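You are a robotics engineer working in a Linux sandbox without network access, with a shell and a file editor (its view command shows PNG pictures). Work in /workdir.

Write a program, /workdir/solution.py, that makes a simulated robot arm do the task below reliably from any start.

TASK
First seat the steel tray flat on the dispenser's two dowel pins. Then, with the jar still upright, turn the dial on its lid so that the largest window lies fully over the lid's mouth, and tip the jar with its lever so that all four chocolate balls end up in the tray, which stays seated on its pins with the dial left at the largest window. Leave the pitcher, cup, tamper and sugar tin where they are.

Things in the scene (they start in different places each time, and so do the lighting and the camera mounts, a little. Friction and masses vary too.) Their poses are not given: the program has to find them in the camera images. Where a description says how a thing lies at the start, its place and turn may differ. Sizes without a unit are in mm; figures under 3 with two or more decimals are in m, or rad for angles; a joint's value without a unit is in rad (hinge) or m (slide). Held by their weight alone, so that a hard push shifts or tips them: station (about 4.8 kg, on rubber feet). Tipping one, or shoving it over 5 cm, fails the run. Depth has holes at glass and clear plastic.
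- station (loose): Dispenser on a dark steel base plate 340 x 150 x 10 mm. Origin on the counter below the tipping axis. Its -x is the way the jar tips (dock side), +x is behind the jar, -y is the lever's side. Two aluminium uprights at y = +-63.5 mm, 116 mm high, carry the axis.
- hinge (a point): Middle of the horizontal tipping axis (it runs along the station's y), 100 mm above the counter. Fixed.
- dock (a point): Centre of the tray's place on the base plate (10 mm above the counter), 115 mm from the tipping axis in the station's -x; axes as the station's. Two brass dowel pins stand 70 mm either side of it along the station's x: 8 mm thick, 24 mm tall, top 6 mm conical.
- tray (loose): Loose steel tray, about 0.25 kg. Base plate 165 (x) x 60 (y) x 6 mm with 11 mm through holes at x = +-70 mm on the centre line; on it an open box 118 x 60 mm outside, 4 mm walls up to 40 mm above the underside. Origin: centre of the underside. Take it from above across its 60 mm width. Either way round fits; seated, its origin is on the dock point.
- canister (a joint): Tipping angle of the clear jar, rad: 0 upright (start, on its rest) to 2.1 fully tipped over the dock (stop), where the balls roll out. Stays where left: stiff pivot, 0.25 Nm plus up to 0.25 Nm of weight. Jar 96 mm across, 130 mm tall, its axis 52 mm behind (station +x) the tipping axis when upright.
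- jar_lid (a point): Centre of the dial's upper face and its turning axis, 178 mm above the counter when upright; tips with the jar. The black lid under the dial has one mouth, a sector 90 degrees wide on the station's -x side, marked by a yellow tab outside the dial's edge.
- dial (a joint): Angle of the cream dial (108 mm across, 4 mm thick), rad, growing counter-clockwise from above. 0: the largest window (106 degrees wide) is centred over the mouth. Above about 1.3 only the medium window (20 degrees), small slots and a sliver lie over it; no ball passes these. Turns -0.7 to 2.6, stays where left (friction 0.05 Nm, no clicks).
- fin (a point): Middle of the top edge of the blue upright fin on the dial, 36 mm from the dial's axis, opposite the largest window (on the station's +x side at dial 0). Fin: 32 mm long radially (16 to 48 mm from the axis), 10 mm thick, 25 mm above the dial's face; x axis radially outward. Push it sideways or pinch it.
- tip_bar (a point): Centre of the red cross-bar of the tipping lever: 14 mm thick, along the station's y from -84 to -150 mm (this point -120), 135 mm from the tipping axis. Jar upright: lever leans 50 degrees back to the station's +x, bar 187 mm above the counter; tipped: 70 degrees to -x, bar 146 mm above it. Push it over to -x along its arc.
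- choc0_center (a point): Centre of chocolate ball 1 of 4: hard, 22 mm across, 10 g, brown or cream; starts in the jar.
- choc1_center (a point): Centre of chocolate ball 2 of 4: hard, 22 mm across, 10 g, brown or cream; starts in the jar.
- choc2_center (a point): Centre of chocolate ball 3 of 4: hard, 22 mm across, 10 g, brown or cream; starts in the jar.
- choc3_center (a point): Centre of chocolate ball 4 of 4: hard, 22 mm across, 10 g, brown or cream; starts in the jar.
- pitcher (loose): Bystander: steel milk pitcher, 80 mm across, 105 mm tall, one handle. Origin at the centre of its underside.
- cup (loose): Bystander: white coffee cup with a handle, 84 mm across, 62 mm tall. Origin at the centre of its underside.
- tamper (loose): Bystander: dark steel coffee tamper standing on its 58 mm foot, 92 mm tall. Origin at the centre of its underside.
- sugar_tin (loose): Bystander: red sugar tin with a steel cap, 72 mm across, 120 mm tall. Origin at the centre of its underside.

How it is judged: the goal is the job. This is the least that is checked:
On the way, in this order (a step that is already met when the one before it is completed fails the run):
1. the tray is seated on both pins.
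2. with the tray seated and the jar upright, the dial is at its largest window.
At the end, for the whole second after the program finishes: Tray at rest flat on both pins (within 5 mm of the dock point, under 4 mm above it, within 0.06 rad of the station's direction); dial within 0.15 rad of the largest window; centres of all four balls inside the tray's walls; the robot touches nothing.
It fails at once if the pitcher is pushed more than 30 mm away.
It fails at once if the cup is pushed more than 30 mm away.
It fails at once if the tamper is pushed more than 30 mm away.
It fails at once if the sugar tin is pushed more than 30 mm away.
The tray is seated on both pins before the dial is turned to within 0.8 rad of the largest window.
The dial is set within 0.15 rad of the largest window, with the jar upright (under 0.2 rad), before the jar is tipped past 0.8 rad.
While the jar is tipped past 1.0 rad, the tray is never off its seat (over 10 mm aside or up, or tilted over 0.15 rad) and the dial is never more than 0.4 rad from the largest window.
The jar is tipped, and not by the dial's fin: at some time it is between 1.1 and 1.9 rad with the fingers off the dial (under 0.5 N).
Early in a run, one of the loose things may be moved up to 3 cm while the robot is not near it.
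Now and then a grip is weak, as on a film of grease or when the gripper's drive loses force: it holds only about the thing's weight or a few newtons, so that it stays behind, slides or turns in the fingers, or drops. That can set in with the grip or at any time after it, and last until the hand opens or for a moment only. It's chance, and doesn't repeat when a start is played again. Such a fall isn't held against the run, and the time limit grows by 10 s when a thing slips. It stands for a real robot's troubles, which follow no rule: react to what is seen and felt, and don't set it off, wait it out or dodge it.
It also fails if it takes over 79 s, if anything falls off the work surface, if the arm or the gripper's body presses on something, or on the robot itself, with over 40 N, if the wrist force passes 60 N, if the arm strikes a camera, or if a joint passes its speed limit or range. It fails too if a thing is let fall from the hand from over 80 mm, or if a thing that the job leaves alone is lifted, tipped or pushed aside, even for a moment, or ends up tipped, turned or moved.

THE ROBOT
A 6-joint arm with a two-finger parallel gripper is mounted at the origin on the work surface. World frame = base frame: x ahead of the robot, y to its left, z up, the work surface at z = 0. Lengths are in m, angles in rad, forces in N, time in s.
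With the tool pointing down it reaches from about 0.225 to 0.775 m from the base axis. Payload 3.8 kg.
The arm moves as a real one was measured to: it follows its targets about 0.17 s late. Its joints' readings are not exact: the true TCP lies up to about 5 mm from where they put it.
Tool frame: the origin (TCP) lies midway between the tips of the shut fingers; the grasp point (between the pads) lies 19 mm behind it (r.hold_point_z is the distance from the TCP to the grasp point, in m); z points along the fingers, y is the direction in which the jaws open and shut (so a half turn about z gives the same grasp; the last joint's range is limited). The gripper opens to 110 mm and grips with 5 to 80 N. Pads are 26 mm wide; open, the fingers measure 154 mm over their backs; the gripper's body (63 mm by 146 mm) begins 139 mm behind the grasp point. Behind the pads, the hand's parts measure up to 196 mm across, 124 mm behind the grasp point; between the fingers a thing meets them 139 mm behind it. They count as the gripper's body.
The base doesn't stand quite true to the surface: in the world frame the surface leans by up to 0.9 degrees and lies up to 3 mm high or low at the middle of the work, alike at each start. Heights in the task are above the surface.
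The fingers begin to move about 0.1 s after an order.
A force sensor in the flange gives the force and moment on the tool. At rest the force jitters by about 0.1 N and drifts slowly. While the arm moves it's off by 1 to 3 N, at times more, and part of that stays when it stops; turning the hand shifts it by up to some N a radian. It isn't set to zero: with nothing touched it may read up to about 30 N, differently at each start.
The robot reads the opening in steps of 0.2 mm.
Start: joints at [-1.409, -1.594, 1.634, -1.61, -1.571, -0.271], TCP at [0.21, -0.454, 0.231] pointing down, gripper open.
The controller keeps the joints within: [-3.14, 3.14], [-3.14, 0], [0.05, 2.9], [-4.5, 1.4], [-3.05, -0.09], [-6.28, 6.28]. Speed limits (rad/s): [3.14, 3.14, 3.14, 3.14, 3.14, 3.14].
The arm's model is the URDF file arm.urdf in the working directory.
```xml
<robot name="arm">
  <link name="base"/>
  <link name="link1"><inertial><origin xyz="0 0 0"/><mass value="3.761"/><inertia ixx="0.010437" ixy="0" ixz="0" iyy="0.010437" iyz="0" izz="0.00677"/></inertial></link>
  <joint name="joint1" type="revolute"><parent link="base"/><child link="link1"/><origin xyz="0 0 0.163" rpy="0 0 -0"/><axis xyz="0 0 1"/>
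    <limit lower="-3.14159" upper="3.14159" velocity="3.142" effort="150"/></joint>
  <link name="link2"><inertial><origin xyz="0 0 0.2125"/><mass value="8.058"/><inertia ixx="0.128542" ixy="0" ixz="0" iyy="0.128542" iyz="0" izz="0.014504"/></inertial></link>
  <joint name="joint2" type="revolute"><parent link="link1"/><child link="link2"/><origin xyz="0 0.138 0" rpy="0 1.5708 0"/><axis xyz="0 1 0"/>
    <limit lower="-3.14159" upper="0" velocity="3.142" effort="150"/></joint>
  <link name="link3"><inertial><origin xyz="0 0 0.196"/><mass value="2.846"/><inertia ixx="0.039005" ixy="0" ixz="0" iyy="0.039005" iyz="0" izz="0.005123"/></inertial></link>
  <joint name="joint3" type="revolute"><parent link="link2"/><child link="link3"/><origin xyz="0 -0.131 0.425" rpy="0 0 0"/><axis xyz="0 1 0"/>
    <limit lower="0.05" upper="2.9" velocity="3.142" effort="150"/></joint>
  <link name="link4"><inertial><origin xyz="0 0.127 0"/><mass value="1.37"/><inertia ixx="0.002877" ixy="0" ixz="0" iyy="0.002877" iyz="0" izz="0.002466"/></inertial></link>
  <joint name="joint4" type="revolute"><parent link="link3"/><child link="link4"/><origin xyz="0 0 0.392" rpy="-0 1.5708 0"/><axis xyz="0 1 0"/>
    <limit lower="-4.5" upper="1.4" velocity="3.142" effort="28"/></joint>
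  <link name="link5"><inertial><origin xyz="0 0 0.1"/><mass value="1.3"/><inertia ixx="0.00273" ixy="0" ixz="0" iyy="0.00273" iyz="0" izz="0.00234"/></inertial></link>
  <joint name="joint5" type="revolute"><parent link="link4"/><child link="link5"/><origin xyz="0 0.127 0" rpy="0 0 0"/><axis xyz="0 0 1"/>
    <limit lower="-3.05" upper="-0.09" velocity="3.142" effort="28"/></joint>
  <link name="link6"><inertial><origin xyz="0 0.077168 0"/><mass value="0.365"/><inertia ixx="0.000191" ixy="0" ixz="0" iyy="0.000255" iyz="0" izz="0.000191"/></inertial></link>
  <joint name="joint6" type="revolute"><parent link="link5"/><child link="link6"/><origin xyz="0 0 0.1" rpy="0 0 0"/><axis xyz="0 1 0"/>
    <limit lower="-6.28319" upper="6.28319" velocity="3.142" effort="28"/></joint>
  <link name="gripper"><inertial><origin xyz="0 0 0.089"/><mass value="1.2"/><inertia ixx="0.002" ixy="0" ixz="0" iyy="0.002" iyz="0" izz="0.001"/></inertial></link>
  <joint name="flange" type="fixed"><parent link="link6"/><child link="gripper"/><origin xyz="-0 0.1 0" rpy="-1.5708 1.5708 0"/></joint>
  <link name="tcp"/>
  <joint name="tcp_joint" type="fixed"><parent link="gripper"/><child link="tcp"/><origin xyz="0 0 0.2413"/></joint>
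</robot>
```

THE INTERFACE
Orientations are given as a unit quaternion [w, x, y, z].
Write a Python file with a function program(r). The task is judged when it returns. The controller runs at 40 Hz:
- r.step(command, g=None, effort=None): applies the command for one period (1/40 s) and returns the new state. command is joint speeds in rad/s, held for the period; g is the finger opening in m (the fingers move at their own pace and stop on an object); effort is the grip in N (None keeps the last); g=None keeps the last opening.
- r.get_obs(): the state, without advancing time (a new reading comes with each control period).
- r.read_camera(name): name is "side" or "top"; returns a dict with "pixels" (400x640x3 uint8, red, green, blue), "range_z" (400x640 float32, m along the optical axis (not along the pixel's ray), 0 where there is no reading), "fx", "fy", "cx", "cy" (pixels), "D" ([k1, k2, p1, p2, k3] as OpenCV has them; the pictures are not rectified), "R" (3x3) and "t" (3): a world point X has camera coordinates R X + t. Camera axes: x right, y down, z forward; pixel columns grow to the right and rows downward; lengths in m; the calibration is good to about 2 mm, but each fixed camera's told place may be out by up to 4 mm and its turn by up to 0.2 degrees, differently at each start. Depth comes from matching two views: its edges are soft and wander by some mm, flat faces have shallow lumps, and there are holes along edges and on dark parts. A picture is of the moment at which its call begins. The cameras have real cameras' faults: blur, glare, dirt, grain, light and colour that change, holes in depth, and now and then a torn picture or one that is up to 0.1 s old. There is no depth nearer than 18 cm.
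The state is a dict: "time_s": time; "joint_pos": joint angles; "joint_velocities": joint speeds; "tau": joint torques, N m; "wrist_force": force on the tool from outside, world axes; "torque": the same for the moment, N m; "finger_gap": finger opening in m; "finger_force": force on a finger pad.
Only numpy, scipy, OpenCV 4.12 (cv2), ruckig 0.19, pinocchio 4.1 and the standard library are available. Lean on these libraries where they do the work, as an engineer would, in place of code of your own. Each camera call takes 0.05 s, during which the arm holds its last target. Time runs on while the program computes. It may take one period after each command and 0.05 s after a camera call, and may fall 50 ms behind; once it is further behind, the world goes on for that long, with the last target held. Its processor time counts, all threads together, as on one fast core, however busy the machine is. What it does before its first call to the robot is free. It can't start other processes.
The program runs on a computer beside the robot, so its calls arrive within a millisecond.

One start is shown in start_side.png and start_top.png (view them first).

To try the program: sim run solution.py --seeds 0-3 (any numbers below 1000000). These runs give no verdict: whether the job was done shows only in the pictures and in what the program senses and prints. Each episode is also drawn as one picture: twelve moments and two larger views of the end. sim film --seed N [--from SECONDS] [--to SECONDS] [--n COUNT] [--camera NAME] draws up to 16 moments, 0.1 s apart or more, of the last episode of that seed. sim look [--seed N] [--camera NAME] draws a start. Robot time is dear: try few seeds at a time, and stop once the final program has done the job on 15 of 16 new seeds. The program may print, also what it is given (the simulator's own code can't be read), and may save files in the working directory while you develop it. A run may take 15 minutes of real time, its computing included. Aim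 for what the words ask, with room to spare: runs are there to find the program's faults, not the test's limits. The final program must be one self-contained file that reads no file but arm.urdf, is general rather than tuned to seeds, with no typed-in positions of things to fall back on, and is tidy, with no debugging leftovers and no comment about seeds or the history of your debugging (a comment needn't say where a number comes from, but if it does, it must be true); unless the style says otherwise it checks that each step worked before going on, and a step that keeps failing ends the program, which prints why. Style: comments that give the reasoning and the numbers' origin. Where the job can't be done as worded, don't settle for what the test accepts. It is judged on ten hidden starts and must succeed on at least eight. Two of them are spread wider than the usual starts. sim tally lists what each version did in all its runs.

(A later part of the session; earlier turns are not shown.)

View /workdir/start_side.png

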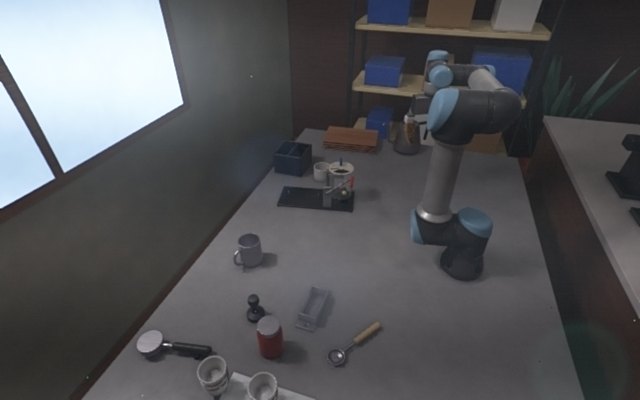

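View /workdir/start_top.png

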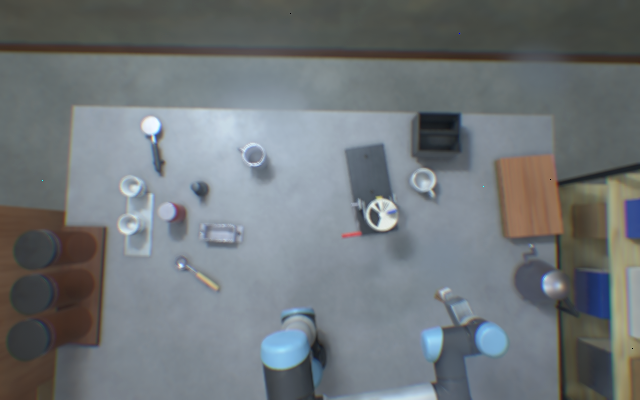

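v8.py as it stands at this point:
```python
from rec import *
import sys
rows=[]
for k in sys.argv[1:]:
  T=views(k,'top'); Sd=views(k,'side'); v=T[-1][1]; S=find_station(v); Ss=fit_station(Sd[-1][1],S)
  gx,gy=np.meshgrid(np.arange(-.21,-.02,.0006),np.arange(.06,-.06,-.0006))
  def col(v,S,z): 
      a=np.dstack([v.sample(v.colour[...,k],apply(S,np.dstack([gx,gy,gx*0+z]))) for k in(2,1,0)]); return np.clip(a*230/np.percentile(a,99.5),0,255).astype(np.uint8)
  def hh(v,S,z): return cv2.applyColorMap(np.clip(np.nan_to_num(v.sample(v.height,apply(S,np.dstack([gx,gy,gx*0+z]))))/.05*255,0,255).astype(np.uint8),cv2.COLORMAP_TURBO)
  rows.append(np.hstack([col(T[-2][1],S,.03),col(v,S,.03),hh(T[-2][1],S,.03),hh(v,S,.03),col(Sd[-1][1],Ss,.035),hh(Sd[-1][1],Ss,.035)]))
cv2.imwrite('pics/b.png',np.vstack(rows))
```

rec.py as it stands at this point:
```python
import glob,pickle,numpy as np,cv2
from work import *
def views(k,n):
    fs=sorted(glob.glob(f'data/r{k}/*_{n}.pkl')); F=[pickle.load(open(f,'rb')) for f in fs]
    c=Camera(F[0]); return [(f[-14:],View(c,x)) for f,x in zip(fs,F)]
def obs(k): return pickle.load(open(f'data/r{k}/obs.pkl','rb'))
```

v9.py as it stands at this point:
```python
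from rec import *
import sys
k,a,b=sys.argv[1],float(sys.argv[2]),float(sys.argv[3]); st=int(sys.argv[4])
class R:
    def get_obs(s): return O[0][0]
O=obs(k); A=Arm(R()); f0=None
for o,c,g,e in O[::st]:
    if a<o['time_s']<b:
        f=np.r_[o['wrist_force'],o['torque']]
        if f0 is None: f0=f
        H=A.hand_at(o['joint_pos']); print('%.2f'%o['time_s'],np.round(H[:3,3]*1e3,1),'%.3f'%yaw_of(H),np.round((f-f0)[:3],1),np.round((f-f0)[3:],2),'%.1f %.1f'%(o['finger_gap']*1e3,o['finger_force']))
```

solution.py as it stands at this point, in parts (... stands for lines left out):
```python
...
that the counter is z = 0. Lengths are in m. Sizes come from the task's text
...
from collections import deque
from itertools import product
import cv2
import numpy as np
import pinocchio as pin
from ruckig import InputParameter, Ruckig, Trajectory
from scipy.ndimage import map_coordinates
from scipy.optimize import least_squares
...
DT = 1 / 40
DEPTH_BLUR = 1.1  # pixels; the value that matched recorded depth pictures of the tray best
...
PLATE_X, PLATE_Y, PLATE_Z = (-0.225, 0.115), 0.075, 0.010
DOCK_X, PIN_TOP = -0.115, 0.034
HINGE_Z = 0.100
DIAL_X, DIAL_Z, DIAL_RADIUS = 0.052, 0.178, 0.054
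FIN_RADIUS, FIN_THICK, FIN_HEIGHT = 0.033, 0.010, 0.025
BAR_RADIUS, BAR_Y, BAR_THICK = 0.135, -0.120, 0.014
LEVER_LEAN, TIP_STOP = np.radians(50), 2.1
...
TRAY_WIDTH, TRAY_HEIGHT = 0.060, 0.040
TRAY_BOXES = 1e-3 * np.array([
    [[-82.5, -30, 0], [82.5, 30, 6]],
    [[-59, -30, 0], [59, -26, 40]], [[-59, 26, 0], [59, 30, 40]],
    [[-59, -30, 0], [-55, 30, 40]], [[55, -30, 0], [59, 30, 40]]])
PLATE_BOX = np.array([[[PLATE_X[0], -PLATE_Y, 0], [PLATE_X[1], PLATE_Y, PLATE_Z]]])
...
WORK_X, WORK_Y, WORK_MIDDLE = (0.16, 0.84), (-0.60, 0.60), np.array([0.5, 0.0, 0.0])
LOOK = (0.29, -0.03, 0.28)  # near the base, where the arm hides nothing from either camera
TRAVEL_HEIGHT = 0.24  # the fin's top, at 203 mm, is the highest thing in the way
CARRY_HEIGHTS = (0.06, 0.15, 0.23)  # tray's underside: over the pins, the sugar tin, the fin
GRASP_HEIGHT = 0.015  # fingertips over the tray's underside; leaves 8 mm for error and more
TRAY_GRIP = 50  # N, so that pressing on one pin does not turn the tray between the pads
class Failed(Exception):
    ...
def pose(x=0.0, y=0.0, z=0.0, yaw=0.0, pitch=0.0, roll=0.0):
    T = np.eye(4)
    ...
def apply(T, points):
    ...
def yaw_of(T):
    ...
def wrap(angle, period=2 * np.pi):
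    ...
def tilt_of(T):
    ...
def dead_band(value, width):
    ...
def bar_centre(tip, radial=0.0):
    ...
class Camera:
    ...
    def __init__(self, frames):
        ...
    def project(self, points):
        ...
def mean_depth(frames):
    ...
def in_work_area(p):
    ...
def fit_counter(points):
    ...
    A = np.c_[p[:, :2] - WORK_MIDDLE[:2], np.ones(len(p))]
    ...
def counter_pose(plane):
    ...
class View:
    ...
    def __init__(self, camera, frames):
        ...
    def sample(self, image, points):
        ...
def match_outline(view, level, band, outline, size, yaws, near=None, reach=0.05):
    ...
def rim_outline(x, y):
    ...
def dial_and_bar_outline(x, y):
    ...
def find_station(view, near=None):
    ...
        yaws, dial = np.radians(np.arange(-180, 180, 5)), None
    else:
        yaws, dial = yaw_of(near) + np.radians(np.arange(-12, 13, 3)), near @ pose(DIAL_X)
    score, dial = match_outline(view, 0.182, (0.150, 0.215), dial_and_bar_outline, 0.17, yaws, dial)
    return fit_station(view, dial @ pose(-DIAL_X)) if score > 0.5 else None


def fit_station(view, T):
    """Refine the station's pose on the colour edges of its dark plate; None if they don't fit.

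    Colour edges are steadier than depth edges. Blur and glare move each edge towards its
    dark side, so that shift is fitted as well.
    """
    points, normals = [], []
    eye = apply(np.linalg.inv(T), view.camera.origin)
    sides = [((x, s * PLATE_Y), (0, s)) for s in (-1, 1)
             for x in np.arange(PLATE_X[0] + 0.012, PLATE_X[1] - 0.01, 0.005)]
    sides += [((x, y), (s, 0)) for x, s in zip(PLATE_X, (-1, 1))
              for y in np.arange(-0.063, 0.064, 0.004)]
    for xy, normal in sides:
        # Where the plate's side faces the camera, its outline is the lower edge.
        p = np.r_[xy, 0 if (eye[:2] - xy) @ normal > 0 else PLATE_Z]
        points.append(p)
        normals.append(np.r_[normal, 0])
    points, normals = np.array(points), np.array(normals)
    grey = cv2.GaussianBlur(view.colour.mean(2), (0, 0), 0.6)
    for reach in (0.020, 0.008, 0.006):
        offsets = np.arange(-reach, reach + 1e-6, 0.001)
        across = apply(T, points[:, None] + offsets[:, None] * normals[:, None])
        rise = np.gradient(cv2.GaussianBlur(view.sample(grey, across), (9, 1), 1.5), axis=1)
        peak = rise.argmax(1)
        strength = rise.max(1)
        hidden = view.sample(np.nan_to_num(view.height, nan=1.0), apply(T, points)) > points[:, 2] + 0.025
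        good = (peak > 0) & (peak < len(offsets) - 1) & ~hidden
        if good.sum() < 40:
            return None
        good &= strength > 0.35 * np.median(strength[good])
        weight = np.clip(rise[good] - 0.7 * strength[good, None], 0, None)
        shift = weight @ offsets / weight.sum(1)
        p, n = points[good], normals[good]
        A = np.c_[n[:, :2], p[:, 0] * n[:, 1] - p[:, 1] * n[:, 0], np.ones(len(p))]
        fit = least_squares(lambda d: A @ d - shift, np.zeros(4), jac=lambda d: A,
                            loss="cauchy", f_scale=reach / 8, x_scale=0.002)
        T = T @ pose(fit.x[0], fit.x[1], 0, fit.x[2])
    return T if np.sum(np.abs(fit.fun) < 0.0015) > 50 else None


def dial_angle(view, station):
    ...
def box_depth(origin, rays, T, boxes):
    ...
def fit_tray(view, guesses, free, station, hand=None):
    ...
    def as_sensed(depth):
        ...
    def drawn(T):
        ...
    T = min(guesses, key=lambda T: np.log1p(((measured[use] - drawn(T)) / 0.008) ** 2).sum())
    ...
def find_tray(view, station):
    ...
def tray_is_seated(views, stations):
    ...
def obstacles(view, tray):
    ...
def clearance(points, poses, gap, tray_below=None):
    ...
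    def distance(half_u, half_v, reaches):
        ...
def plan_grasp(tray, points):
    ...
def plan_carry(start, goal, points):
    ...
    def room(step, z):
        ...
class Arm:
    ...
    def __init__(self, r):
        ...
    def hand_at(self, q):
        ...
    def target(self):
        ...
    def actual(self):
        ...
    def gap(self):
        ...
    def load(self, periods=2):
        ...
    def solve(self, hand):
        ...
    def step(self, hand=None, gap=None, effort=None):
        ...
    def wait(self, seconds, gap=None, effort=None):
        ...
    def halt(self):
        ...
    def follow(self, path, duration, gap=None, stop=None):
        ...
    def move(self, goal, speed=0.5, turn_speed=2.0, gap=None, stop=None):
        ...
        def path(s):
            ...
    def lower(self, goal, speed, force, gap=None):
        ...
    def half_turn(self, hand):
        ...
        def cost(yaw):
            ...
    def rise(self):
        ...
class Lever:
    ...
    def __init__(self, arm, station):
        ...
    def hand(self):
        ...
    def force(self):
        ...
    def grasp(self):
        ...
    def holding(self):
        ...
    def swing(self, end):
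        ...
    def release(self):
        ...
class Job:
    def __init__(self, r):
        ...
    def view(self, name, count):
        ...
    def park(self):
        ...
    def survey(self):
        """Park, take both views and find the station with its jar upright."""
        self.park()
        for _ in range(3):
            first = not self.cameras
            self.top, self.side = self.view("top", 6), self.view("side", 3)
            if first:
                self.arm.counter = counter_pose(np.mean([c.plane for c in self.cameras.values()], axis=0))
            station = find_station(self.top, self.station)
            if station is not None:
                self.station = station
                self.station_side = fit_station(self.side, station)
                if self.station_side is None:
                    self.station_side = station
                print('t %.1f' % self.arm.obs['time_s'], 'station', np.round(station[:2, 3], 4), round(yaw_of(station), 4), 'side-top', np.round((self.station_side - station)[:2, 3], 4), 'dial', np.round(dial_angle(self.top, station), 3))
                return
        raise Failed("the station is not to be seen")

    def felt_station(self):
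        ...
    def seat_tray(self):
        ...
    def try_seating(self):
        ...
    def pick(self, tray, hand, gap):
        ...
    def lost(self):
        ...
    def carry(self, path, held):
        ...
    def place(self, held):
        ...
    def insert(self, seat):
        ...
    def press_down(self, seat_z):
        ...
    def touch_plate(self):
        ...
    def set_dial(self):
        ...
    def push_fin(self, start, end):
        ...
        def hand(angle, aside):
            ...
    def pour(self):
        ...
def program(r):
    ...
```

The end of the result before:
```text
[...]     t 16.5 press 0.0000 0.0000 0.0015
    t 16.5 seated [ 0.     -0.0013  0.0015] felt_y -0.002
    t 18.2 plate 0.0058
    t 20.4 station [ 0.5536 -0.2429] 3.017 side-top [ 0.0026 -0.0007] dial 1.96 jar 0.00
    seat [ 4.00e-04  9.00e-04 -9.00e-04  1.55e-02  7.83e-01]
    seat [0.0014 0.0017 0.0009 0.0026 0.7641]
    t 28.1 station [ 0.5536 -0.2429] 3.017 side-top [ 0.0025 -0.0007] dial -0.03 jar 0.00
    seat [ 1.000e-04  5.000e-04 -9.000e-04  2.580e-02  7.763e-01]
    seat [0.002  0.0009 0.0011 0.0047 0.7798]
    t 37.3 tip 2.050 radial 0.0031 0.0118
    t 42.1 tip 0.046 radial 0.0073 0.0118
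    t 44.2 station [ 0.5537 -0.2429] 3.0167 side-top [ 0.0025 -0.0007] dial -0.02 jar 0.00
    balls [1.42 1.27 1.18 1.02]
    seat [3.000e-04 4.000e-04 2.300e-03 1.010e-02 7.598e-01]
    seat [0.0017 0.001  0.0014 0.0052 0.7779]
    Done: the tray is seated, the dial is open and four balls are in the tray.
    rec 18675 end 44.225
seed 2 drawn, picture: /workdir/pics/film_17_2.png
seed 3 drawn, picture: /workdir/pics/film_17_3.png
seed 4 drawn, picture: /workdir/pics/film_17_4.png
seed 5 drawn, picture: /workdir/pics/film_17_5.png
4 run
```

```bash
cd /workdir; python3 v8.py 3690 40367 100768 18675; cat > v11.py <<'E'
from rec import *
import sys
D=[]
for k in sys.argv[1:]:
  T=views(k,'top'); v=T[-2][1]; S=find_station(v)
  gx,gy=np.meshgrid(np.arange(-.075,.07,.0004),np.arange(.07,-.07,-.0004))
  a=np.dstack([v.sample(v.colour[...,k],apply(S@pose(DIAL_X),np.dstack([gx,gy,gx*0+.178]))) for k in(2,1,0)]); a=np.ascontiguousarray(np.clip(a*240/a.max(),0,255).astype(np.uint8))
  c=(187,175)
  for t in(np.pi-.925,np.pi+.925,0): cv2.line(a,c,(int(c[0]+160*np.cos(t)),int(c[1]-160*np.sin(t))),(0,255,0))
  cv2.circle(a,c,135,(0,0,255)); cv2.putText(a,'%.2f'%dial_angle(v,S),(5,20),0,.6,(0,255,255)); D.append(a)
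cv2.imwrite('pics/d.png',np.vstack([np.hstack(D[i:i+3]) for i in range(0,len(D),3)]))
E
python3 v11.py 3690 40367 100768 18675 13140 24526; python3 v9.py 40367 18.3 22.9 4
```

View /workdir/pics/b.png

View /workdir/pics/d.png

```text
18.38 [ 678.9 -106.2   74. ] -3.096 [0. 0. 0.] [0. 0. 0.] 57.0 50.0
18.48 [ 678.6 -107.2   73.5] -3.095 [-0.1  0.5 -0.5] [ 0.05 -0.01  0.02] 57.0 50.0
18.58 [ 678.5 -107.6   71.9] -3.095 [-0.2  0.3 -0.4] [ 0.07 -0.04  0.  ] 57.0 50.0
18.68 [ 678.4 -107.7   68.8] -3.095 [-0.7  1.1 -0.3] [ 0.08 -0.02  0.02] 57.0 50.0
18.78 [ 678.3 -107.6   65.3] -3.095 [-0.5  0.6 -0.6] [ 0.09 -0.03  0.  ] 57.0 50.0
18.88 [ 678.3 -107.6   63. ] -3.095 [-0.3  0.8 -0.5] [ 0.09 -0.01  0.  ] 57.0 50.0
18.98 [ 678.3 -107.6   62.1] -3.095 [-0.7  0.7  0.1] [ 0.08 -0.02 -0.  ] 57.0 50.0
19.08 [ 678.3 -107.6   61.8] -3.095 [-0.7  0.3  0.1] [ 0.07 -0.03  0.01] 57.0 50.0
19.18 [ 678.3 -107.6   61.5] -3.095 [-0.9  0.1  0.2] [ 0.08 -0.01  0.  ] 57.0 50.0
19.28 [ 678.3 -107.6   60.8] -3.095 [-0.8  0.1  0.4] [0.07 0.   0.01] 57.0 50.0
19.38 [ 678.3 -107.6   59.8] -3.095 [-0.8  0.   0.4] [ 0.07 -0.01  0.02] 57.0 50.0
19.48 [ 678.3 -107.6   58.7] -3.095 [-0.7  0.1 -0.1] [ 0.06 -0.01  0.01] 57.0 50.0
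19.58 [ 678.3 -107.6   57.6] -3.095 [-0.5  0.2 -0. ] [ 0.05 -0.02  0.02] 57.0 50.0
19.68 [ 678.3 -107.6   56.5] -3.095 [-0.4  0.5  0.5] [ 0.08 -0.01  0.01] 57.0 50.0
19.78 [ 678.3 -107.6   55.5] -3.095 [-0.7 -0.   0.9] [0.09 0.06 0.02] 57.0 50.0
19.88 [ 678.3 -107.6   54.5] -3.095 [-1.5  0.9  2.4] [0.11 0.28 0.01] 57.0 50.0
19.98 [ 678.4 -107.8   53.5] -3.095 [ 0.  -0.6  2.2] [-0.58 -0.34 -0.13] 57.0 49.9
20.08 [ 678.4 -108.    52.5] -3.096 [-1.2 -1.   2.9] [-0.67 -0.09 -0.12] 57.0 49.9
20.18 [ 678.5 -108.2   51.5] -3.096 [-1.2 -2.4  3.6] [-0.8  -0.09 -0.14] 57.0 49.9
20.28 [ 678.5 -108.3   50.5] -3.096 [-1.2 -2.4  3.8] [-0.9  -0.12 -0.17] 57.0 49.9
20.38 [ 678.6 -108.5   49.5] -3.097 [-1.5 -2.4  3.9] [-1.   -0.2  -0.18] 57.0 49.9
20.48 [ 678.6 -108.7   49.4] -3.097 [-0.9 -1.8  3.6] [-0.83 -0.39 -0.16] 57.0 49.9
20.58 [ 678.6 -108.8   49.4] -3.097 [-0.1 -1.5  3.4] [-0.73 -0.46 -0.14] 57.0 49.9
20.68 [ 678.6 -108.9   49.2] -3.098 [-0.3 -1.6  3.1] [-0.7  -0.45 -0.12] 57.0 49.9
20.78 [ 678.5 -109.    48.9] -3.098 [-0.6 -1.9  3.2] [-0.68 -0.41 -0.13] 57.0 49.9
20.88 [ 678.5 -109.1   48.6] -3.099 [-0.3 -1.1  3. ] [-0.67 -0.39 -0.13] 57.0 49.9
20.98 [ 678.5 -109.3   48.3] -3.099 [-0.2 -1.3  3.2] [-0.68 -0.39 -0.13] 57.0 49.9
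21.08 [ 678.5 -109.4   48. ] -3.099 [-0.6 -1.4  3.3] [-0.68 -0.39 -0.13] 57.0 49.9
21.18 [ 678.5 -109.6   47.6] -3.100 [ 1.3 -2.6  0.2] [-1.14 -0.78 -0.21] 57.0 49.9
21.28 [ 678.4 -109.8   46.7] -3.100 [-0.6 -2.5  2.2] [-0.93 -0.3  -0.17] 57.0 49.9
21.38 [ 678.5 -109.8   45.2] -3.101 [ 0.6 -2.1  1.8] [-0.74 -0.5  -0.14] 57.0 49.9
21.48 [ 678.5 -109.9   43.3] -3.101 [ 0.8 -1.4  1.1] [-0.6  -0.49 -0.11] 57.0 49.9
21.58 [ 678.5 -110.    41.2] -3.101 [ 0.4 -1.   1.5] [-0.44 -0.43 -0.08] 57.0 49.9
21.68 [ 678.5 -110.1   39.2] -3.102 [ 0.1 -0.6  1.1] [-0.34 -0.35 -0.07] 57.0 49.9
21.78 [ 678.5 -110.1   37.3] -3.102 [ 0.2 -0.4  1.1] [-0.31 -0.34 -0.08] 57.0 49.9
21.88 [ 678.5 -110.1   35.9] -3.102 [ 0.6 -0.1  1.1] [-0.24 -0.29 -0.04] 57.0 49.9
21.98 [ 678.5 -110.2   34.6] -3.102 [ 0.  -0.5  0.8] [-0.24 -0.25 -0.05] 57.0 49.9
22.08 [ 678.5 -110.2   33.5] -3.102 [-0.1 -0.4  0.3] [-0.21 -0.24 -0.03] 57.0 49.9
22.18 [ 678.6 -110.2   32.4] -3.102 [-0.1 -0.4  0.8] [-0.2  -0.24 -0.04] 57.0 49.9
22.28 [ 678.5 -110.1   31.3] -3.102 [-1.9  1.5  6.5] [ 0.1   0.42 -0.06] 57.0 49.9
22.38 [ 678.6 -110.1   31.1] -3.102 [-6.4  2.4 13.5] [ 0.43  1.8  -0.09] 57.0 49.9
22.48 [ 678.6 -110.1   31.2] -3.102 [-3.3  1.2  9.1] [ 0.14  0.79 -0.06] 57.0 49.9
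22.58 [ 678.5 -110.1   31.2] -3.102 [0.2 0.3 6.3] [-0.12 -0.26 -0.05] 57.0 49.9
22.68 [ 678.4 -110.1   31.2] -3.103 [1.  0.2 6.3] [-0.19 -0.63 -0.03] 57.0 49.9
22.78 [ 678.4 -110.1   31.1] -3.103 [0.8 0.3 7.9] [-0.12 -0.4  -0.03] 57.0 49.9
22.88 [ 678.5 -110.1   31.1] -3.103 [0.8 0.1 5.2] [-0.09 -0.38  0.  ] 60.2 1.4
```

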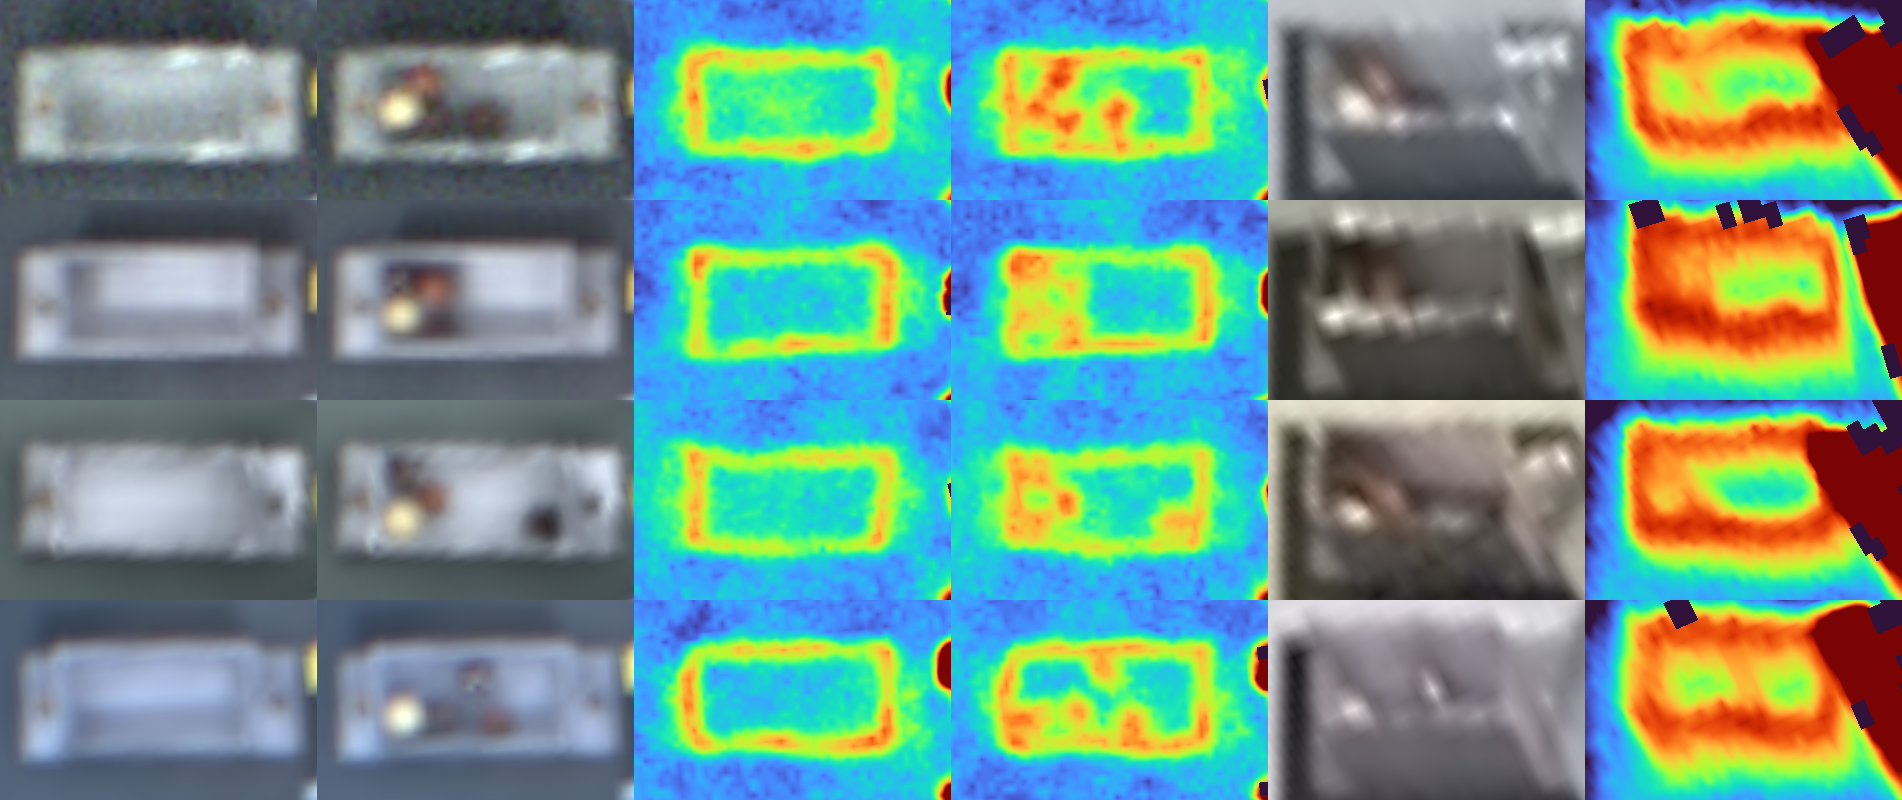

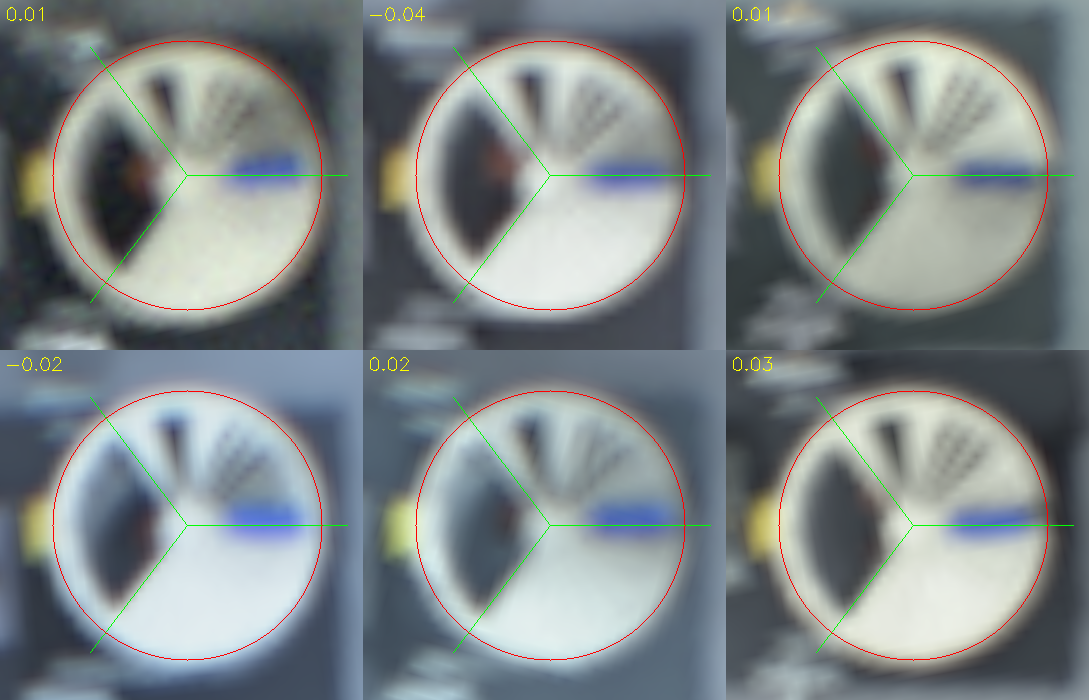

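```bash
cd /workdir; cat > v12.py <<'E'
from rec import *
import work
work.BALLS=5
D=[]
for k in ['3690','40367','100768','18675','13140','24526']:
  T=views(k,'top'); Sd=views(k,'side'); v=T[0][1]; S=find_station(v); count_balls(T[-2][1],T[-1][1],S)
  o=[]
  for (_,v),(_,w) in((T[0],Sd[0]),(T[-2],Sd[-2]),(T[-1],Sd[-1])):
    A=find_station(v); B=fit_station(v,A);B=fit_station(v,B); o+=[yaw_of(A),yaw_of(B),yaw_of(fit_station(w,A))]
  print(k,np.round(o,4))
  v=T[0][1]
  gx,gy=np.meshgrid(np.arange(-.25,.15,.0007),np.arange(.12,-.12,-.0007))
  a=np.dstack([v.sample(v.colour[...,k],apply(S,np.dstack([gx,gy,gx*0+.01]))) for k in(2,1,0)]); a=np.ascontiguousarray(np.clip(a*150/np.percentile(a,70),0,255).astype(np.uint8))
  cv2.rectangle(a,(36,64),(521,279),(0,255,0)); D.append(a)
cv2.imwrite('pics/d.png',np.vstack([np.hstack(D[i:i+3]) for i in range(0,len(D),3)]))
E
python3 v12.py
```

View /workdir/pics/d.png

```text
balls [ 1.78  1.19  1.04  0.75 -0.19]
3690 [2.9275 2.9274 2.9144 2.9213 2.9291 2.9159 2.9284 2.9292 2.9159]
balls [ 1.45  1.22  0.83  0.53 -0.37]
40367 [-3.0944 -3.0954 -3.0902 -3.0949 -3.0954 -3.089  -3.0943 -3.0949 -3.0901]
balls [ 1.47  0.86  0.69  0.52 -0.44]
100768 [2.9033 2.9033 2.91   2.9033 2.9034 2.9083 2.9027 2.9027 2.9088]
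balls [ 1.42  1.27  1.18  1.02 -0.17]
18675 [3.0172 3.0171 3.0197 3.017  3.0169 3.0185 3.0168 3.0167 3.0181]
balls [ 1.5   1.32  1.1   0.76 -0.27]
13140 [-2.8946 -2.8946 -2.8966 -2.8966 -2.8964 -2.8955 -2.8973 -2.8971 -2.8964]
balls [ 1.42  1.1   0.96  0.91 -0.38]
24526 [2.991  2.9909 2.9915 2.991  2.991  2.9931 2.9908 2.9908 2.9931]
```

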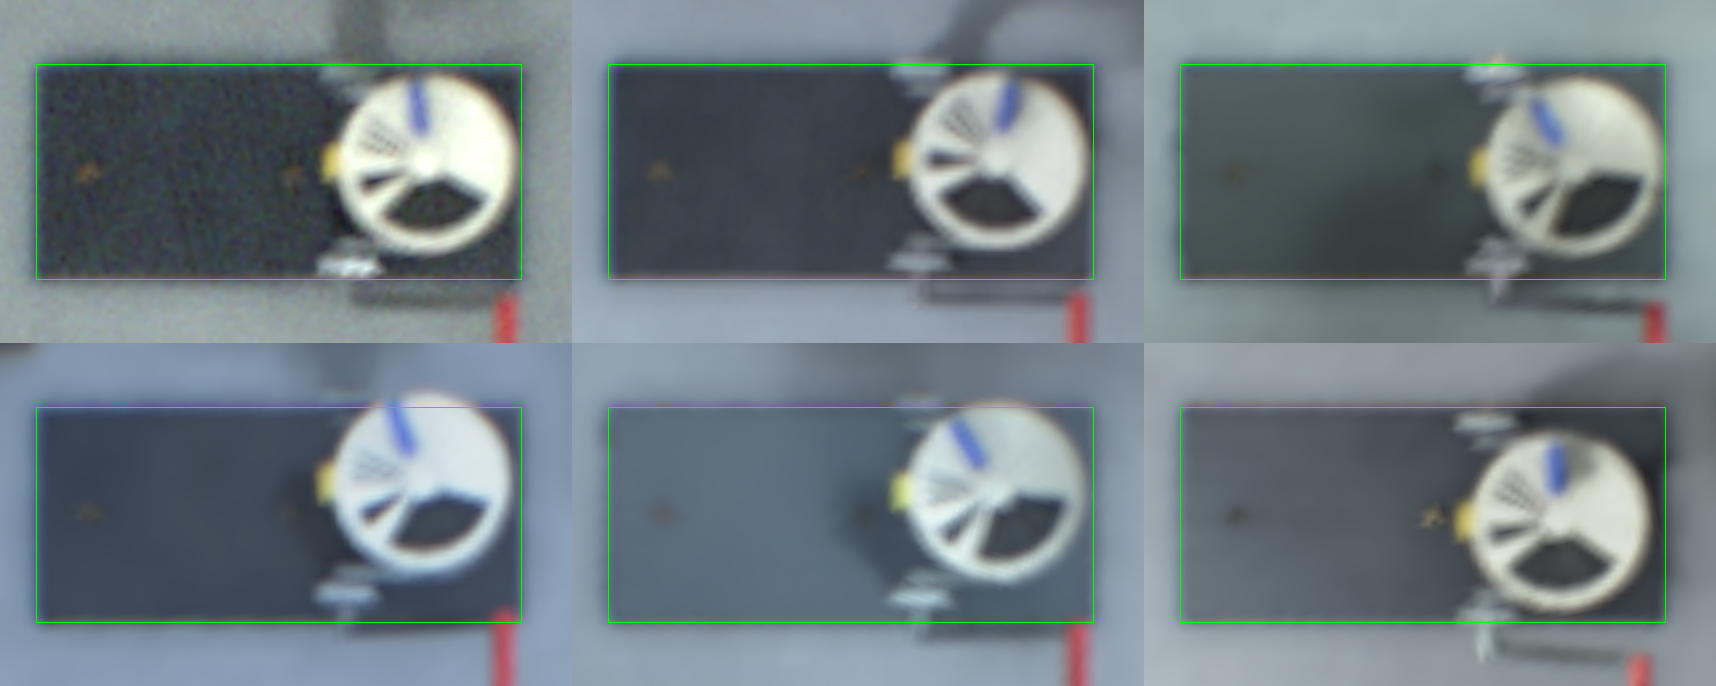

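```bash
cd /workdir; cat > ed.py <<'E'
class Ed:
    def __init__(s,f='work.py'): s.f=f; s.s=open(f).read()
    def rep(s,a,b):
        assert s.s.count(a)==1,(s.s.count(a),a); s.s=s.s.replace(a,b)
    def between(s,a,b,new):
        i=s.s.index(a); j=s.s.index(b,i) if b else len(s.s); s.s=s.s[:i]+new+s.s[j:]
    def save(s): open(s.f,'w').write(s.s)
E
python3 - <<'E'
from ed import Ed
e=Ed()
e.between("def fit_station(","    grey = ",'''def fit_station(view, T, with_dial=False):
    """Refine the station's pose on the colour edges of its dark plate; None if they don't fit.

    Colour edges are steadier than depth edges. Blur and glare move an edge towards its dark
    side, so that shift is fitted as well. From above and with the jar upright, the cream
    dial's rim can be added: unlike the plate, it has no shadow along it.
    """
    points, normals = [], []  # the normals point from dark to bright
    eye = apply(np.linalg.inv(T), view.camera.origin)
    sides = [((x, s * PLATE_Y), (0, s)) for s in (-1, 1)
             for x in np.arange(PLATE_X[0] + 0.012, PLATE_X[1] - 0.01, 0.005)]
    sides += [((x, y), (s, 0)) for x, s in zip(PLATE_X, (-1, 1))
              for y in np.arange(-0.063, 0.064, 0.004)]
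    for xy, normal in sides:
        # Where the plate's side faces the camera, its outline is the lower edge.
        points.append([*xy, 0 if (eye[:2] - xy) @ normal > 0 else PLATE_Z])
        normals.append([*normal, 0])
    if with_dial:
        for angle in np.arange(0.3 - np.pi, np.pi - 0.3, 0.06):  # all but the yellow tab
            out = np.array([np.cos(angle), np.sin(angle), 0])
            points.append([DIAL_X, 0, DIAL_Z - 0.001] + DIAL_RADIUS * out)
            normals.append(-out)
    points, normals = np.array(points), np.array(normals)
''')
e.rep("""        A = np.c_[n[:, :2], p[:, 0] * n[:, 1] - p[:, 1] * n[:, 0], np.ones(len(p))]
        fit = least_squares(lambda d: A @ d - shift, np.zeros(4), jac=lambda d: A,""","""        on_dial = p[:, 2] > PLATE_Z
        A = np.c_[n[:, :2], p[:, 0] * n[:, 1] - p[:, 1] * n[:, 0], np.ones(len(p)), on_dial]
        fit = least_squares(lambda d: A @ d - shift, np.zeros(5), jac=lambda d: A,""")
e.rep("""            if station is not None:
                side""","""            if station is not None and jar_angle(self.top, station) < 0.1:
                station = fit_station(self.top, station, with_dial=True)
            if station is not None:
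                side""")
e.rep("    return int(np.argmin(errors))","""    # In trial runs a real ball lowered the error by at least 0.5 of one ball's own, a false one never.
    return int(np.argmin(errors + 0.15 * own.max() * np.arange(BALLS + 1)))""")
e.save()
E
cat > v13.py <<'E'
from rec import *
for k in ['3690','40367','100768','18675','13140','24526']:
  T=views(k,'top'); Sd=views(k,'side'); o=[]
  for (_,v),(_,w) in((T[0],Sd[0]),(T[-2],Sd[-2]),(T[-1],Sd[-1])):
    A=find_station(v); B=fit_station(v,A,True); o+=[yaw_of(B),yaw_of(fit_station(w,A)),dial_angle(v,B)]
  print(k,np.round(o,4),np.round((B-A)[:2,3]*1e3,1))
E
python3 v13.py
cat > inj.py <<'E'
# fault injection for development: appended to dev.py
J,L,A=ns['Job'],ns['Lever'],ns['Arm']; pose=ns['pose']; once=set()
def first(k):
    if k in once: return False
    once.add(k); return True
if 'drop_hover' in MODE:
    aim=J.aim
    def f(s,held):
        o=aim(s,held)
        if first('h'): s.arm.wait(.4,gap=.075); s.arm.obs['finger_gap']=0; print('INJ drop at hover')
        return o
    J.aim=f
if 'drop_pins' in MODE:
    pd=J.press_down
    def g(s,z):
        if first('p'):
            s.arm.move(pose(.006,.006,0)@s.arm.target,.05); s.arm.wait(.3); s.arm.wait(.4,gap=.085); s.arm.obs['finger_gap']=0; print('INJ drop on pins'); return .03
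        return pd(s,z)
    J.press_down=g
if 'bad_aim' in MODE:
    aim2=J.aim
    def h(s,held):
        seat,st=aim2(s,held); print('INJ aim'); return pose(.005,-.0045)@seat,st
    J.aim=h
if 'bar' in MODE:
    hold=L.holding
    def k(s):
        if s.tip>1.0 and first('b'): print('INJ bar lost'); s.lostit=True
        return hold(s) and not getattr(s,'lostit',False)
    L.holding=k
if 'count' in MODE:
    cb=ns['count_balls']
    ns['count_balls']=lambda *a: 3 if first('c') else cb(*a)
if 'dial' in MODE:
    pf=J.push_fin
    J.push_fin=lambda s,a,b: pf(s,a,b-.17)
E
mk(){ (cat dev.py; echo "MODE='$2'"; cat inj.py) > $1; }; mk i1.py drop_hover; mk i2.py drop_pins; mk i3.py "bad_aim bar"; 
sim run i1.py --seeds 8; sim run i2.py --seeds 9; sim run i3.py --seeds 10
```

```text
3690 [2.9032 2.9144 1.76   2.9089 2.9159 0.1    2.9073 2.9159 0.1   ] [1.3 3.2]
40367 [-3.0995 -3.0902  1.43   -3.0963 -3.089  -0.03   -3.0971 -3.0901 -0.03  ] [0.7 0.5]
100768 [ 2.904   2.91    2.08    2.9057  2.9083 -0.01    2.9051  2.9088 -0.02  ] [-0.1 -0.4]
18675 [ 3.0142  3.0197  1.96    3.0146  3.0185 -0.01    3.0157  3.0181 -0.02  ] [0.1 0.1]
13140 [-2.9028 -2.8966  2.13   -2.8991 -2.8955  0.04   -2.9001 -2.8964  0.05  ] [0.3 0.6]
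24526 [2.989  2.9915 1.62   2.9907 2.9931 0.03   2.991  2.9931 0.03  ] [ 0.4 -0.1]
seed 8: ran (70.72 s, 1.72 s of it while the program computed)
  peaks (forces smoothed over 0.04 s; joint_speed as a share of its limit): {'wrist_N': 14.59, 'joint_speed': 0.76}
  printed:
    t 1.7 station [ 0.5905 -0.1115] -2.9877 side-top [-0.0039 -0.0025] dial 2.29 jar 0.00
    tray fits [0.82] [ 0.4654  0.2726 -0.0008] [-0.01   0.009  0.234]
    grasp room 0.015 0.09 [ 0.    -0.     0.018]
    t 4.6 hover 0.90 0.88 [ 0.0159 -0.0001] 0.004
    new pixels 0
    t 6.6 station [ 0.5907 -0.1114] -2.9882 side-top [-0.0041 -0.0026] dial 2.28 jar 0.00
    seat [-0.008   0.0009 -0.0356  0.0418 -0.1067]
    seat [-0.008   0.036  -0.0379  0.519   0.1553]
    The tray is not seated yet: something was moved
    tray fits [0.82] [ 0.4824  0.2762 -0.0018] [-0.021  0.005  0.237]
    grasp room 0.015 0.09 [ 0.    -0.     0.018]
    t 9.4 hover 0.90 0.90 [0.     0.0006] 0.006
    new pixels 0
    t 12.6 grip 0.0590 12.9
    t 13.6 grip 0.0572 50.0
    t 16.7 station [ 0.5907 -0.1114] -2.9881 side-top [-0.0041 -0.0026] dial 2.28 jar 0.00
    seat [-0.013  -0.0005 -0.0338  0.0698  0.0855]
    seat [-0.0214  0.036  -0.0354  0.1182  0.2988]
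    The tray is not seated yet: it slipped out of the fingers
    tray fits [0.84] [ 0.4846  0.2748 -0.0009] [-0.011  0.005  0.232]
    grasp room 0.015 0.09 [0.    0.    0.018]
    t 22.3 grip 0.0572 50.0
    t 25.7 in hand 0.95 [-0.001  -0.0018 -0.0015] 0.01 station moved [ 0.0003 -0.0005] 0.0005
    INJ drop at hover
    t 28.7 station [ 0.5907 -0.1112] -2.9794 side-top [-0.0037 -0.0028] dial 2.28 jar 0.00
    seat [-0.0111 -0.002  -0.0219  0.2075  0.1395]
    seat [-0.0129  0.0113 -0.0131  0.1088  0.2704]
    The tray is not seated yet: it slipped out of the fingers
    tray fits [0.8, 0.8] [ 0.7184 -0.0506  0.0099] [ 0.022 -0.004  0.126]
    grasp room 0.015 0.09 [-0.     0.     0.018]
    t 34.3 grip 0.0572 50.0
    t 36.0 in hand 0.95 [-0.0006 -0.0013 -0.0006] 0.017 station moved [-0.0001 -0.0003] -0.0035
    t 40.4 press 0.0000 0.0000 -0.0002
    t 40.4 seated [ 0.     -0.0007 -0.0002] felt_y -0.001
    t 42.3 plate 0.0028
    t 44.4 station [ 0.5906 -0.1118] -2.9862 side-top [-0.0039 -0.0023] dial 2.30 jar 0.00
    seat [4.000e-04 2.100e-03 3.000e-04 7.000e-04 8.126e-01]
    seat [ 1.000e-04  1.000e-03 -5.000e-04  3.640e-02  8.802e-01]
    t 52.3 station [ 0.5909 -0.1117] -2.9867 side-top [-0.0042 -0.0024] dial 0.04 jar 0.00
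    seat [1.300e-03 1.900e-03 8.000e-04 1.030e-02 8.201e-01]
    seat [3.000e-04 2.000e-04 7.000e-04 2.450e-02 8.828e-01]
    t 61.8 tip 2.061 radial 0.0029 0.0114
    t 66.6 tip 0.043 radial 0.0066 0.0114
    t 68.6 station [ 0.591  -0.1118] -2.9864 side-top [-0.0042 -0.002 ] dial 0.04 jar 0.00
    balls [3.01 1.05 0.86 0.72]
    seat [0.0008 0.0019 0.002  0.0286 0.7225]
    seat [-0.000e+00  7.000e-04  1.000e-03  1.810e-02  8.529e-01]
    Done: the tray is seated, the dial is open and four balls are in the tray.
    rec 418 end 68.6167
seed 8 drawn, picture: /workdir/pics/film_18_8.png
1 run
seed 9: stopped at 89.00 s: out of time (89.0 s, 2.0 s of it while the program computed)
  peaks (forces smoothed over 0.04 s; joint_speed as a share of its limit): {'wrist_N': 14.79, 'joint_speed': 0.54}
  printed:
    t 1.7 station [ 0.5482 -0.1085] -2.9996 side-top [-0.0022  0.0011] dial 1.68 jar 0.00
    tray fits [0.82] [ 0.5453  0.183  -0.0016] [0.    0.01  2.784]
    grasp room 0.015 0.09 [0.    0.    0.018]
    t 4.5 hover 0.90 0.84 [-0.0155 -0.0134] -0.032
    new pixels 0
    t 6.5 station [ 0.5481 -0.1089] -2.996 side-top [-0.0022  0.0015] dial 1.68 jar 0.00
    seat [-0.0115  0.0073 -0.0326  0.1426  0.2197]
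    seat [-0.0165  0.0319 -0.034   0.0158  0.1869]
    The tray is not seated yet: something was moved
    tray fits [0.83] [ 0.5632  0.191  -0.0009] [0.012 0.019 2.803]
    grasp room 0.015 0.09 [-0.     0.     0.018]
    t 9.2 hover 0.88 0.86 [-0.      0.0003] -0.013
    new pixels 0
    t 12.4 grip 0.0596 6.4
    t 13.4 grip 0.0574 50.0
    t 16.4 in hand 0.94 [ 0.0013  0.001  -0.0017] -0.013 station moved [ 0.0003 -0.0007] -0.0005
    INJ drop on pins
    t 19.3 press 0.0000 0.0000 0.0300
    t 21.6 station [ 0.5477 -0.1086] -2.999 side-top [-0.0015  0.0003] dial 1.70 jar 0.00
    seat [-0.0043 -0.0075  0.0164  0.1422  0.3383]
    seat [-0.0057 -0.0118  0.0094  0.0291  0.6623]
    The tray is not seated yet: it slipped out of the fingers
    tray fits [0.44, 0.92, 0.92, 0.92] [ 0.6692 -0.0879  0.0322] [-0.815  0.     0.124]
    grasp room 0.015 0.09 [0.    0.    0.018]
    t 27.3 grip 0.0214 51.0
    t 29.6 station [ 0.548  -0.1089] -2.9978 side-top [-0.0017  0.0005] dial 1.69 jar 0.00
    seat [-0.0055 -0.0068  0.0136  0.0682  0.3451]
    seat [-0.0063 -0.0206  0.0119  0.0317  0.7151]
    The tray is not seated yet: the fingers did not get a firm hold of it
    tray fits [0.4, 0.91, 0.91, 0.91] [ 0.6677 -0.0811  0.0265] [-0.611 -0.008  0.129]
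    grasp room 0.015 0.09 [-0.     0.     0.018]
    t 35.3 grip 0.0620 50.0
    t 37.1 in hand 0.85 [ 0.0001 -0.0037 -0.0053] 0.028 station moved [-0.0002  0.0005] -0.0024
    t 39.8 press 0.0000 0.0000 0.0235
    t 41.6 press 0.0000 0.0045 0.0266
    t 46.3 press 0.0000 -0.0045 0.0108
    t 48.6 press 0.0039 0.0023 0.0250
    t 50.9 press -0.0039 -0.0023 0.0220
    t 53.3 press 0.0039 -0.0022 0.0218
    t 55.3 press -0.0039 0.0023 0.0251
    t 56.8 in hand 0.84 [-0.0005 -0.0036 -0.0058] 0.001 station moved [-0.0002  0.0005] -0.0025
    t 59.5 press 0.0000 0.0000 0.0229
    t 61.4 press 0.0000 0.0045 0.0261
    t 66.8 press 0.0000 -0.0045 0.0103
    t 69.1 press 0.0039 0.0023 0.0245
    t 71.5 press -0.0039 -0.0023 0.0214
    t 73.9 press 0.0039 -0.0022 0.0213
    t 76.1 press -0.0039 0.0023 0.0246
    t 81.8 station [ 0.5481 -0.1087] -2.9996 side-top [-0.0018  0.0003] dial 1.69 jar 0.00
    seat [-0.0061 -0.0068  0.0158  0.0743  0.3781]
    seat [-0.0057 -0.0171  0.0121  0.0076  0.6863]
    The tray is not seated yet: its holes did not find the pins
    tray fits [0.42, 0.91, 0.91, 0.92] [ 0.6692 -0.0848  0.0288] [-0.687  0.003  0.137]
    grasp room 0.015 0.09 [0.    0.    0.018]
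    t 87.4 grip 0.0612 49.6
    rec 42892 end 88.975
seed 9 drawn, picture: /workdir/pics/film_19_9.png
1 run
seed 10: stopped at 79.00 s: out of time (79.0 s, 1.75 s of it while the program computed)
  peaks (forces smoothed over 0.04 s; joint_speed as a share of its limit): {'wrist_N': 11.64, 'joint_speed': 0.51}
  printed:
    t 1.7 station [ 0.535  -0.2441] 2.9383 side-top [-0.0005  0.0012] dial 1.61 jar 0.00
    tray fits [0.83, 0.32, 0.38, 0.28] [ 0.373   0.2774 -0.0025] [-0.014  0.019  0.162]
    grasp room 0.015 0.09 [0.    0.    0.018]
    t 4.7 hover 0.90 0.88 [ 0.0042 -0.0207] 0.003
    new pixels 0
    t 6.7 station [ 0.5349 -0.2439] 2.9375 side-top [-0.0004  0.001 ] dial 1.62 jar 0.00
    seat [-0.0224  0.0054 -0.0326  0.4449  0.1122]
    seat [-0.0232  0.0326 -0.0354  0.0013 -0.1562]
    The tray is not seated yet: something was moved
    tray fits [0.81, 0.33, 0.39, 0.41] [ 0.3781  0.2578 -0.0023] [-0.003  0.006  0.183]
    grasp room 0.015 0.09 [0.    0.    0.018]
    t 9.6 hover 0.89 0.88 [-0.0005  0.0003] -0.008
    new pixels 0
    t 12.8 grip 0.0578 50.0
    t 16.9 in hand 0.95 [-0.0035 -0.0004 -0.0034] 0.003 station moved [ 0.0003 -0.0005] -0.0037
    INJ aim
    t 19.2 press 0.0000 0.0000 0.0275
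    t 20.8 press 0.0000 0.0045 0.0275
    t 22.5 press 0.0000 -0.0045 0.0275
    t 24.1 press 0.0039 0.0023 0.0275
    t 25.9 press -0.0039 -0.0023 0.0274
    t 27.6 press 0.0039 -0.0022 0.0274
    t 29.3 press -0.0039 0.0023 0.0274
    t 30.7 in hand 0.95 [-0.0034 -0.0005 -0.003 ] 0.002 station moved [ 0.0002 -0.0006] -0.0037
    INJ aim
    t 33.1 press 0.0000 0.0000 0.0275
    t 34.6 press 0.0000 0.0045 0.0275
    t 36.3 press 0.0000 -0.0045 0.0275
    t 38.0 press 0.0039 0.0023 0.0274
    t 39.7 press -0.0039 -0.0023 0.0274
    t 41.4 press 0.0039 -0.0022 0.0274
    t 43.1 press -0.0039 0.0023 0.0274
    t 51.7 station [ 0.535  -0.2443] 2.9398 side-top [-0.0004  0.0014] dial 1.61 jar 0.00
    seat [-0.0222  0.0056 -0.0325  0.3807  0.0926]
    seat [-0.019   0.0324 -0.0318  0.0067 -0.4573]
    The tray is not seated yet: its holes did not find the pins
    tray fits [0.8, 0.35, 0.36, 0.3] [ 0.3783  0.2563 -0.0029] [-0.026  0.016  0.176]
    grasp room 0.015 0.09 [0.    0.    0.018]
    t 57.4 grip 0.0578 49.9
    t 61.5 in hand 0.95 [-0.0036 -0.0023 -0.0042] 0.018 station moved [ 0.0002 -0.0007] -0.0038
    INJ aim
    t 64.2 press 0.0000 0.0000 0.0233
    t 66.3 press 0.0000 0.0045 0.0232
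    t 68.5 press 0.0000 -0.0045 0.0232
    t 70.8 press 0.0039 0.0023 0.0230
    t 73.0 press -0.0039 -0.0023 0.0232
    t 77.1 press 0.0039 -0.0022 -0.0005
    t 77.1 seated [ 0.0053 -0.0021 -0.0004] felt_y -0.0012
    rec 27023 end 78.975
seed 10 drawn, picture: /workdir/pics/film_20_10.png
1 run
```

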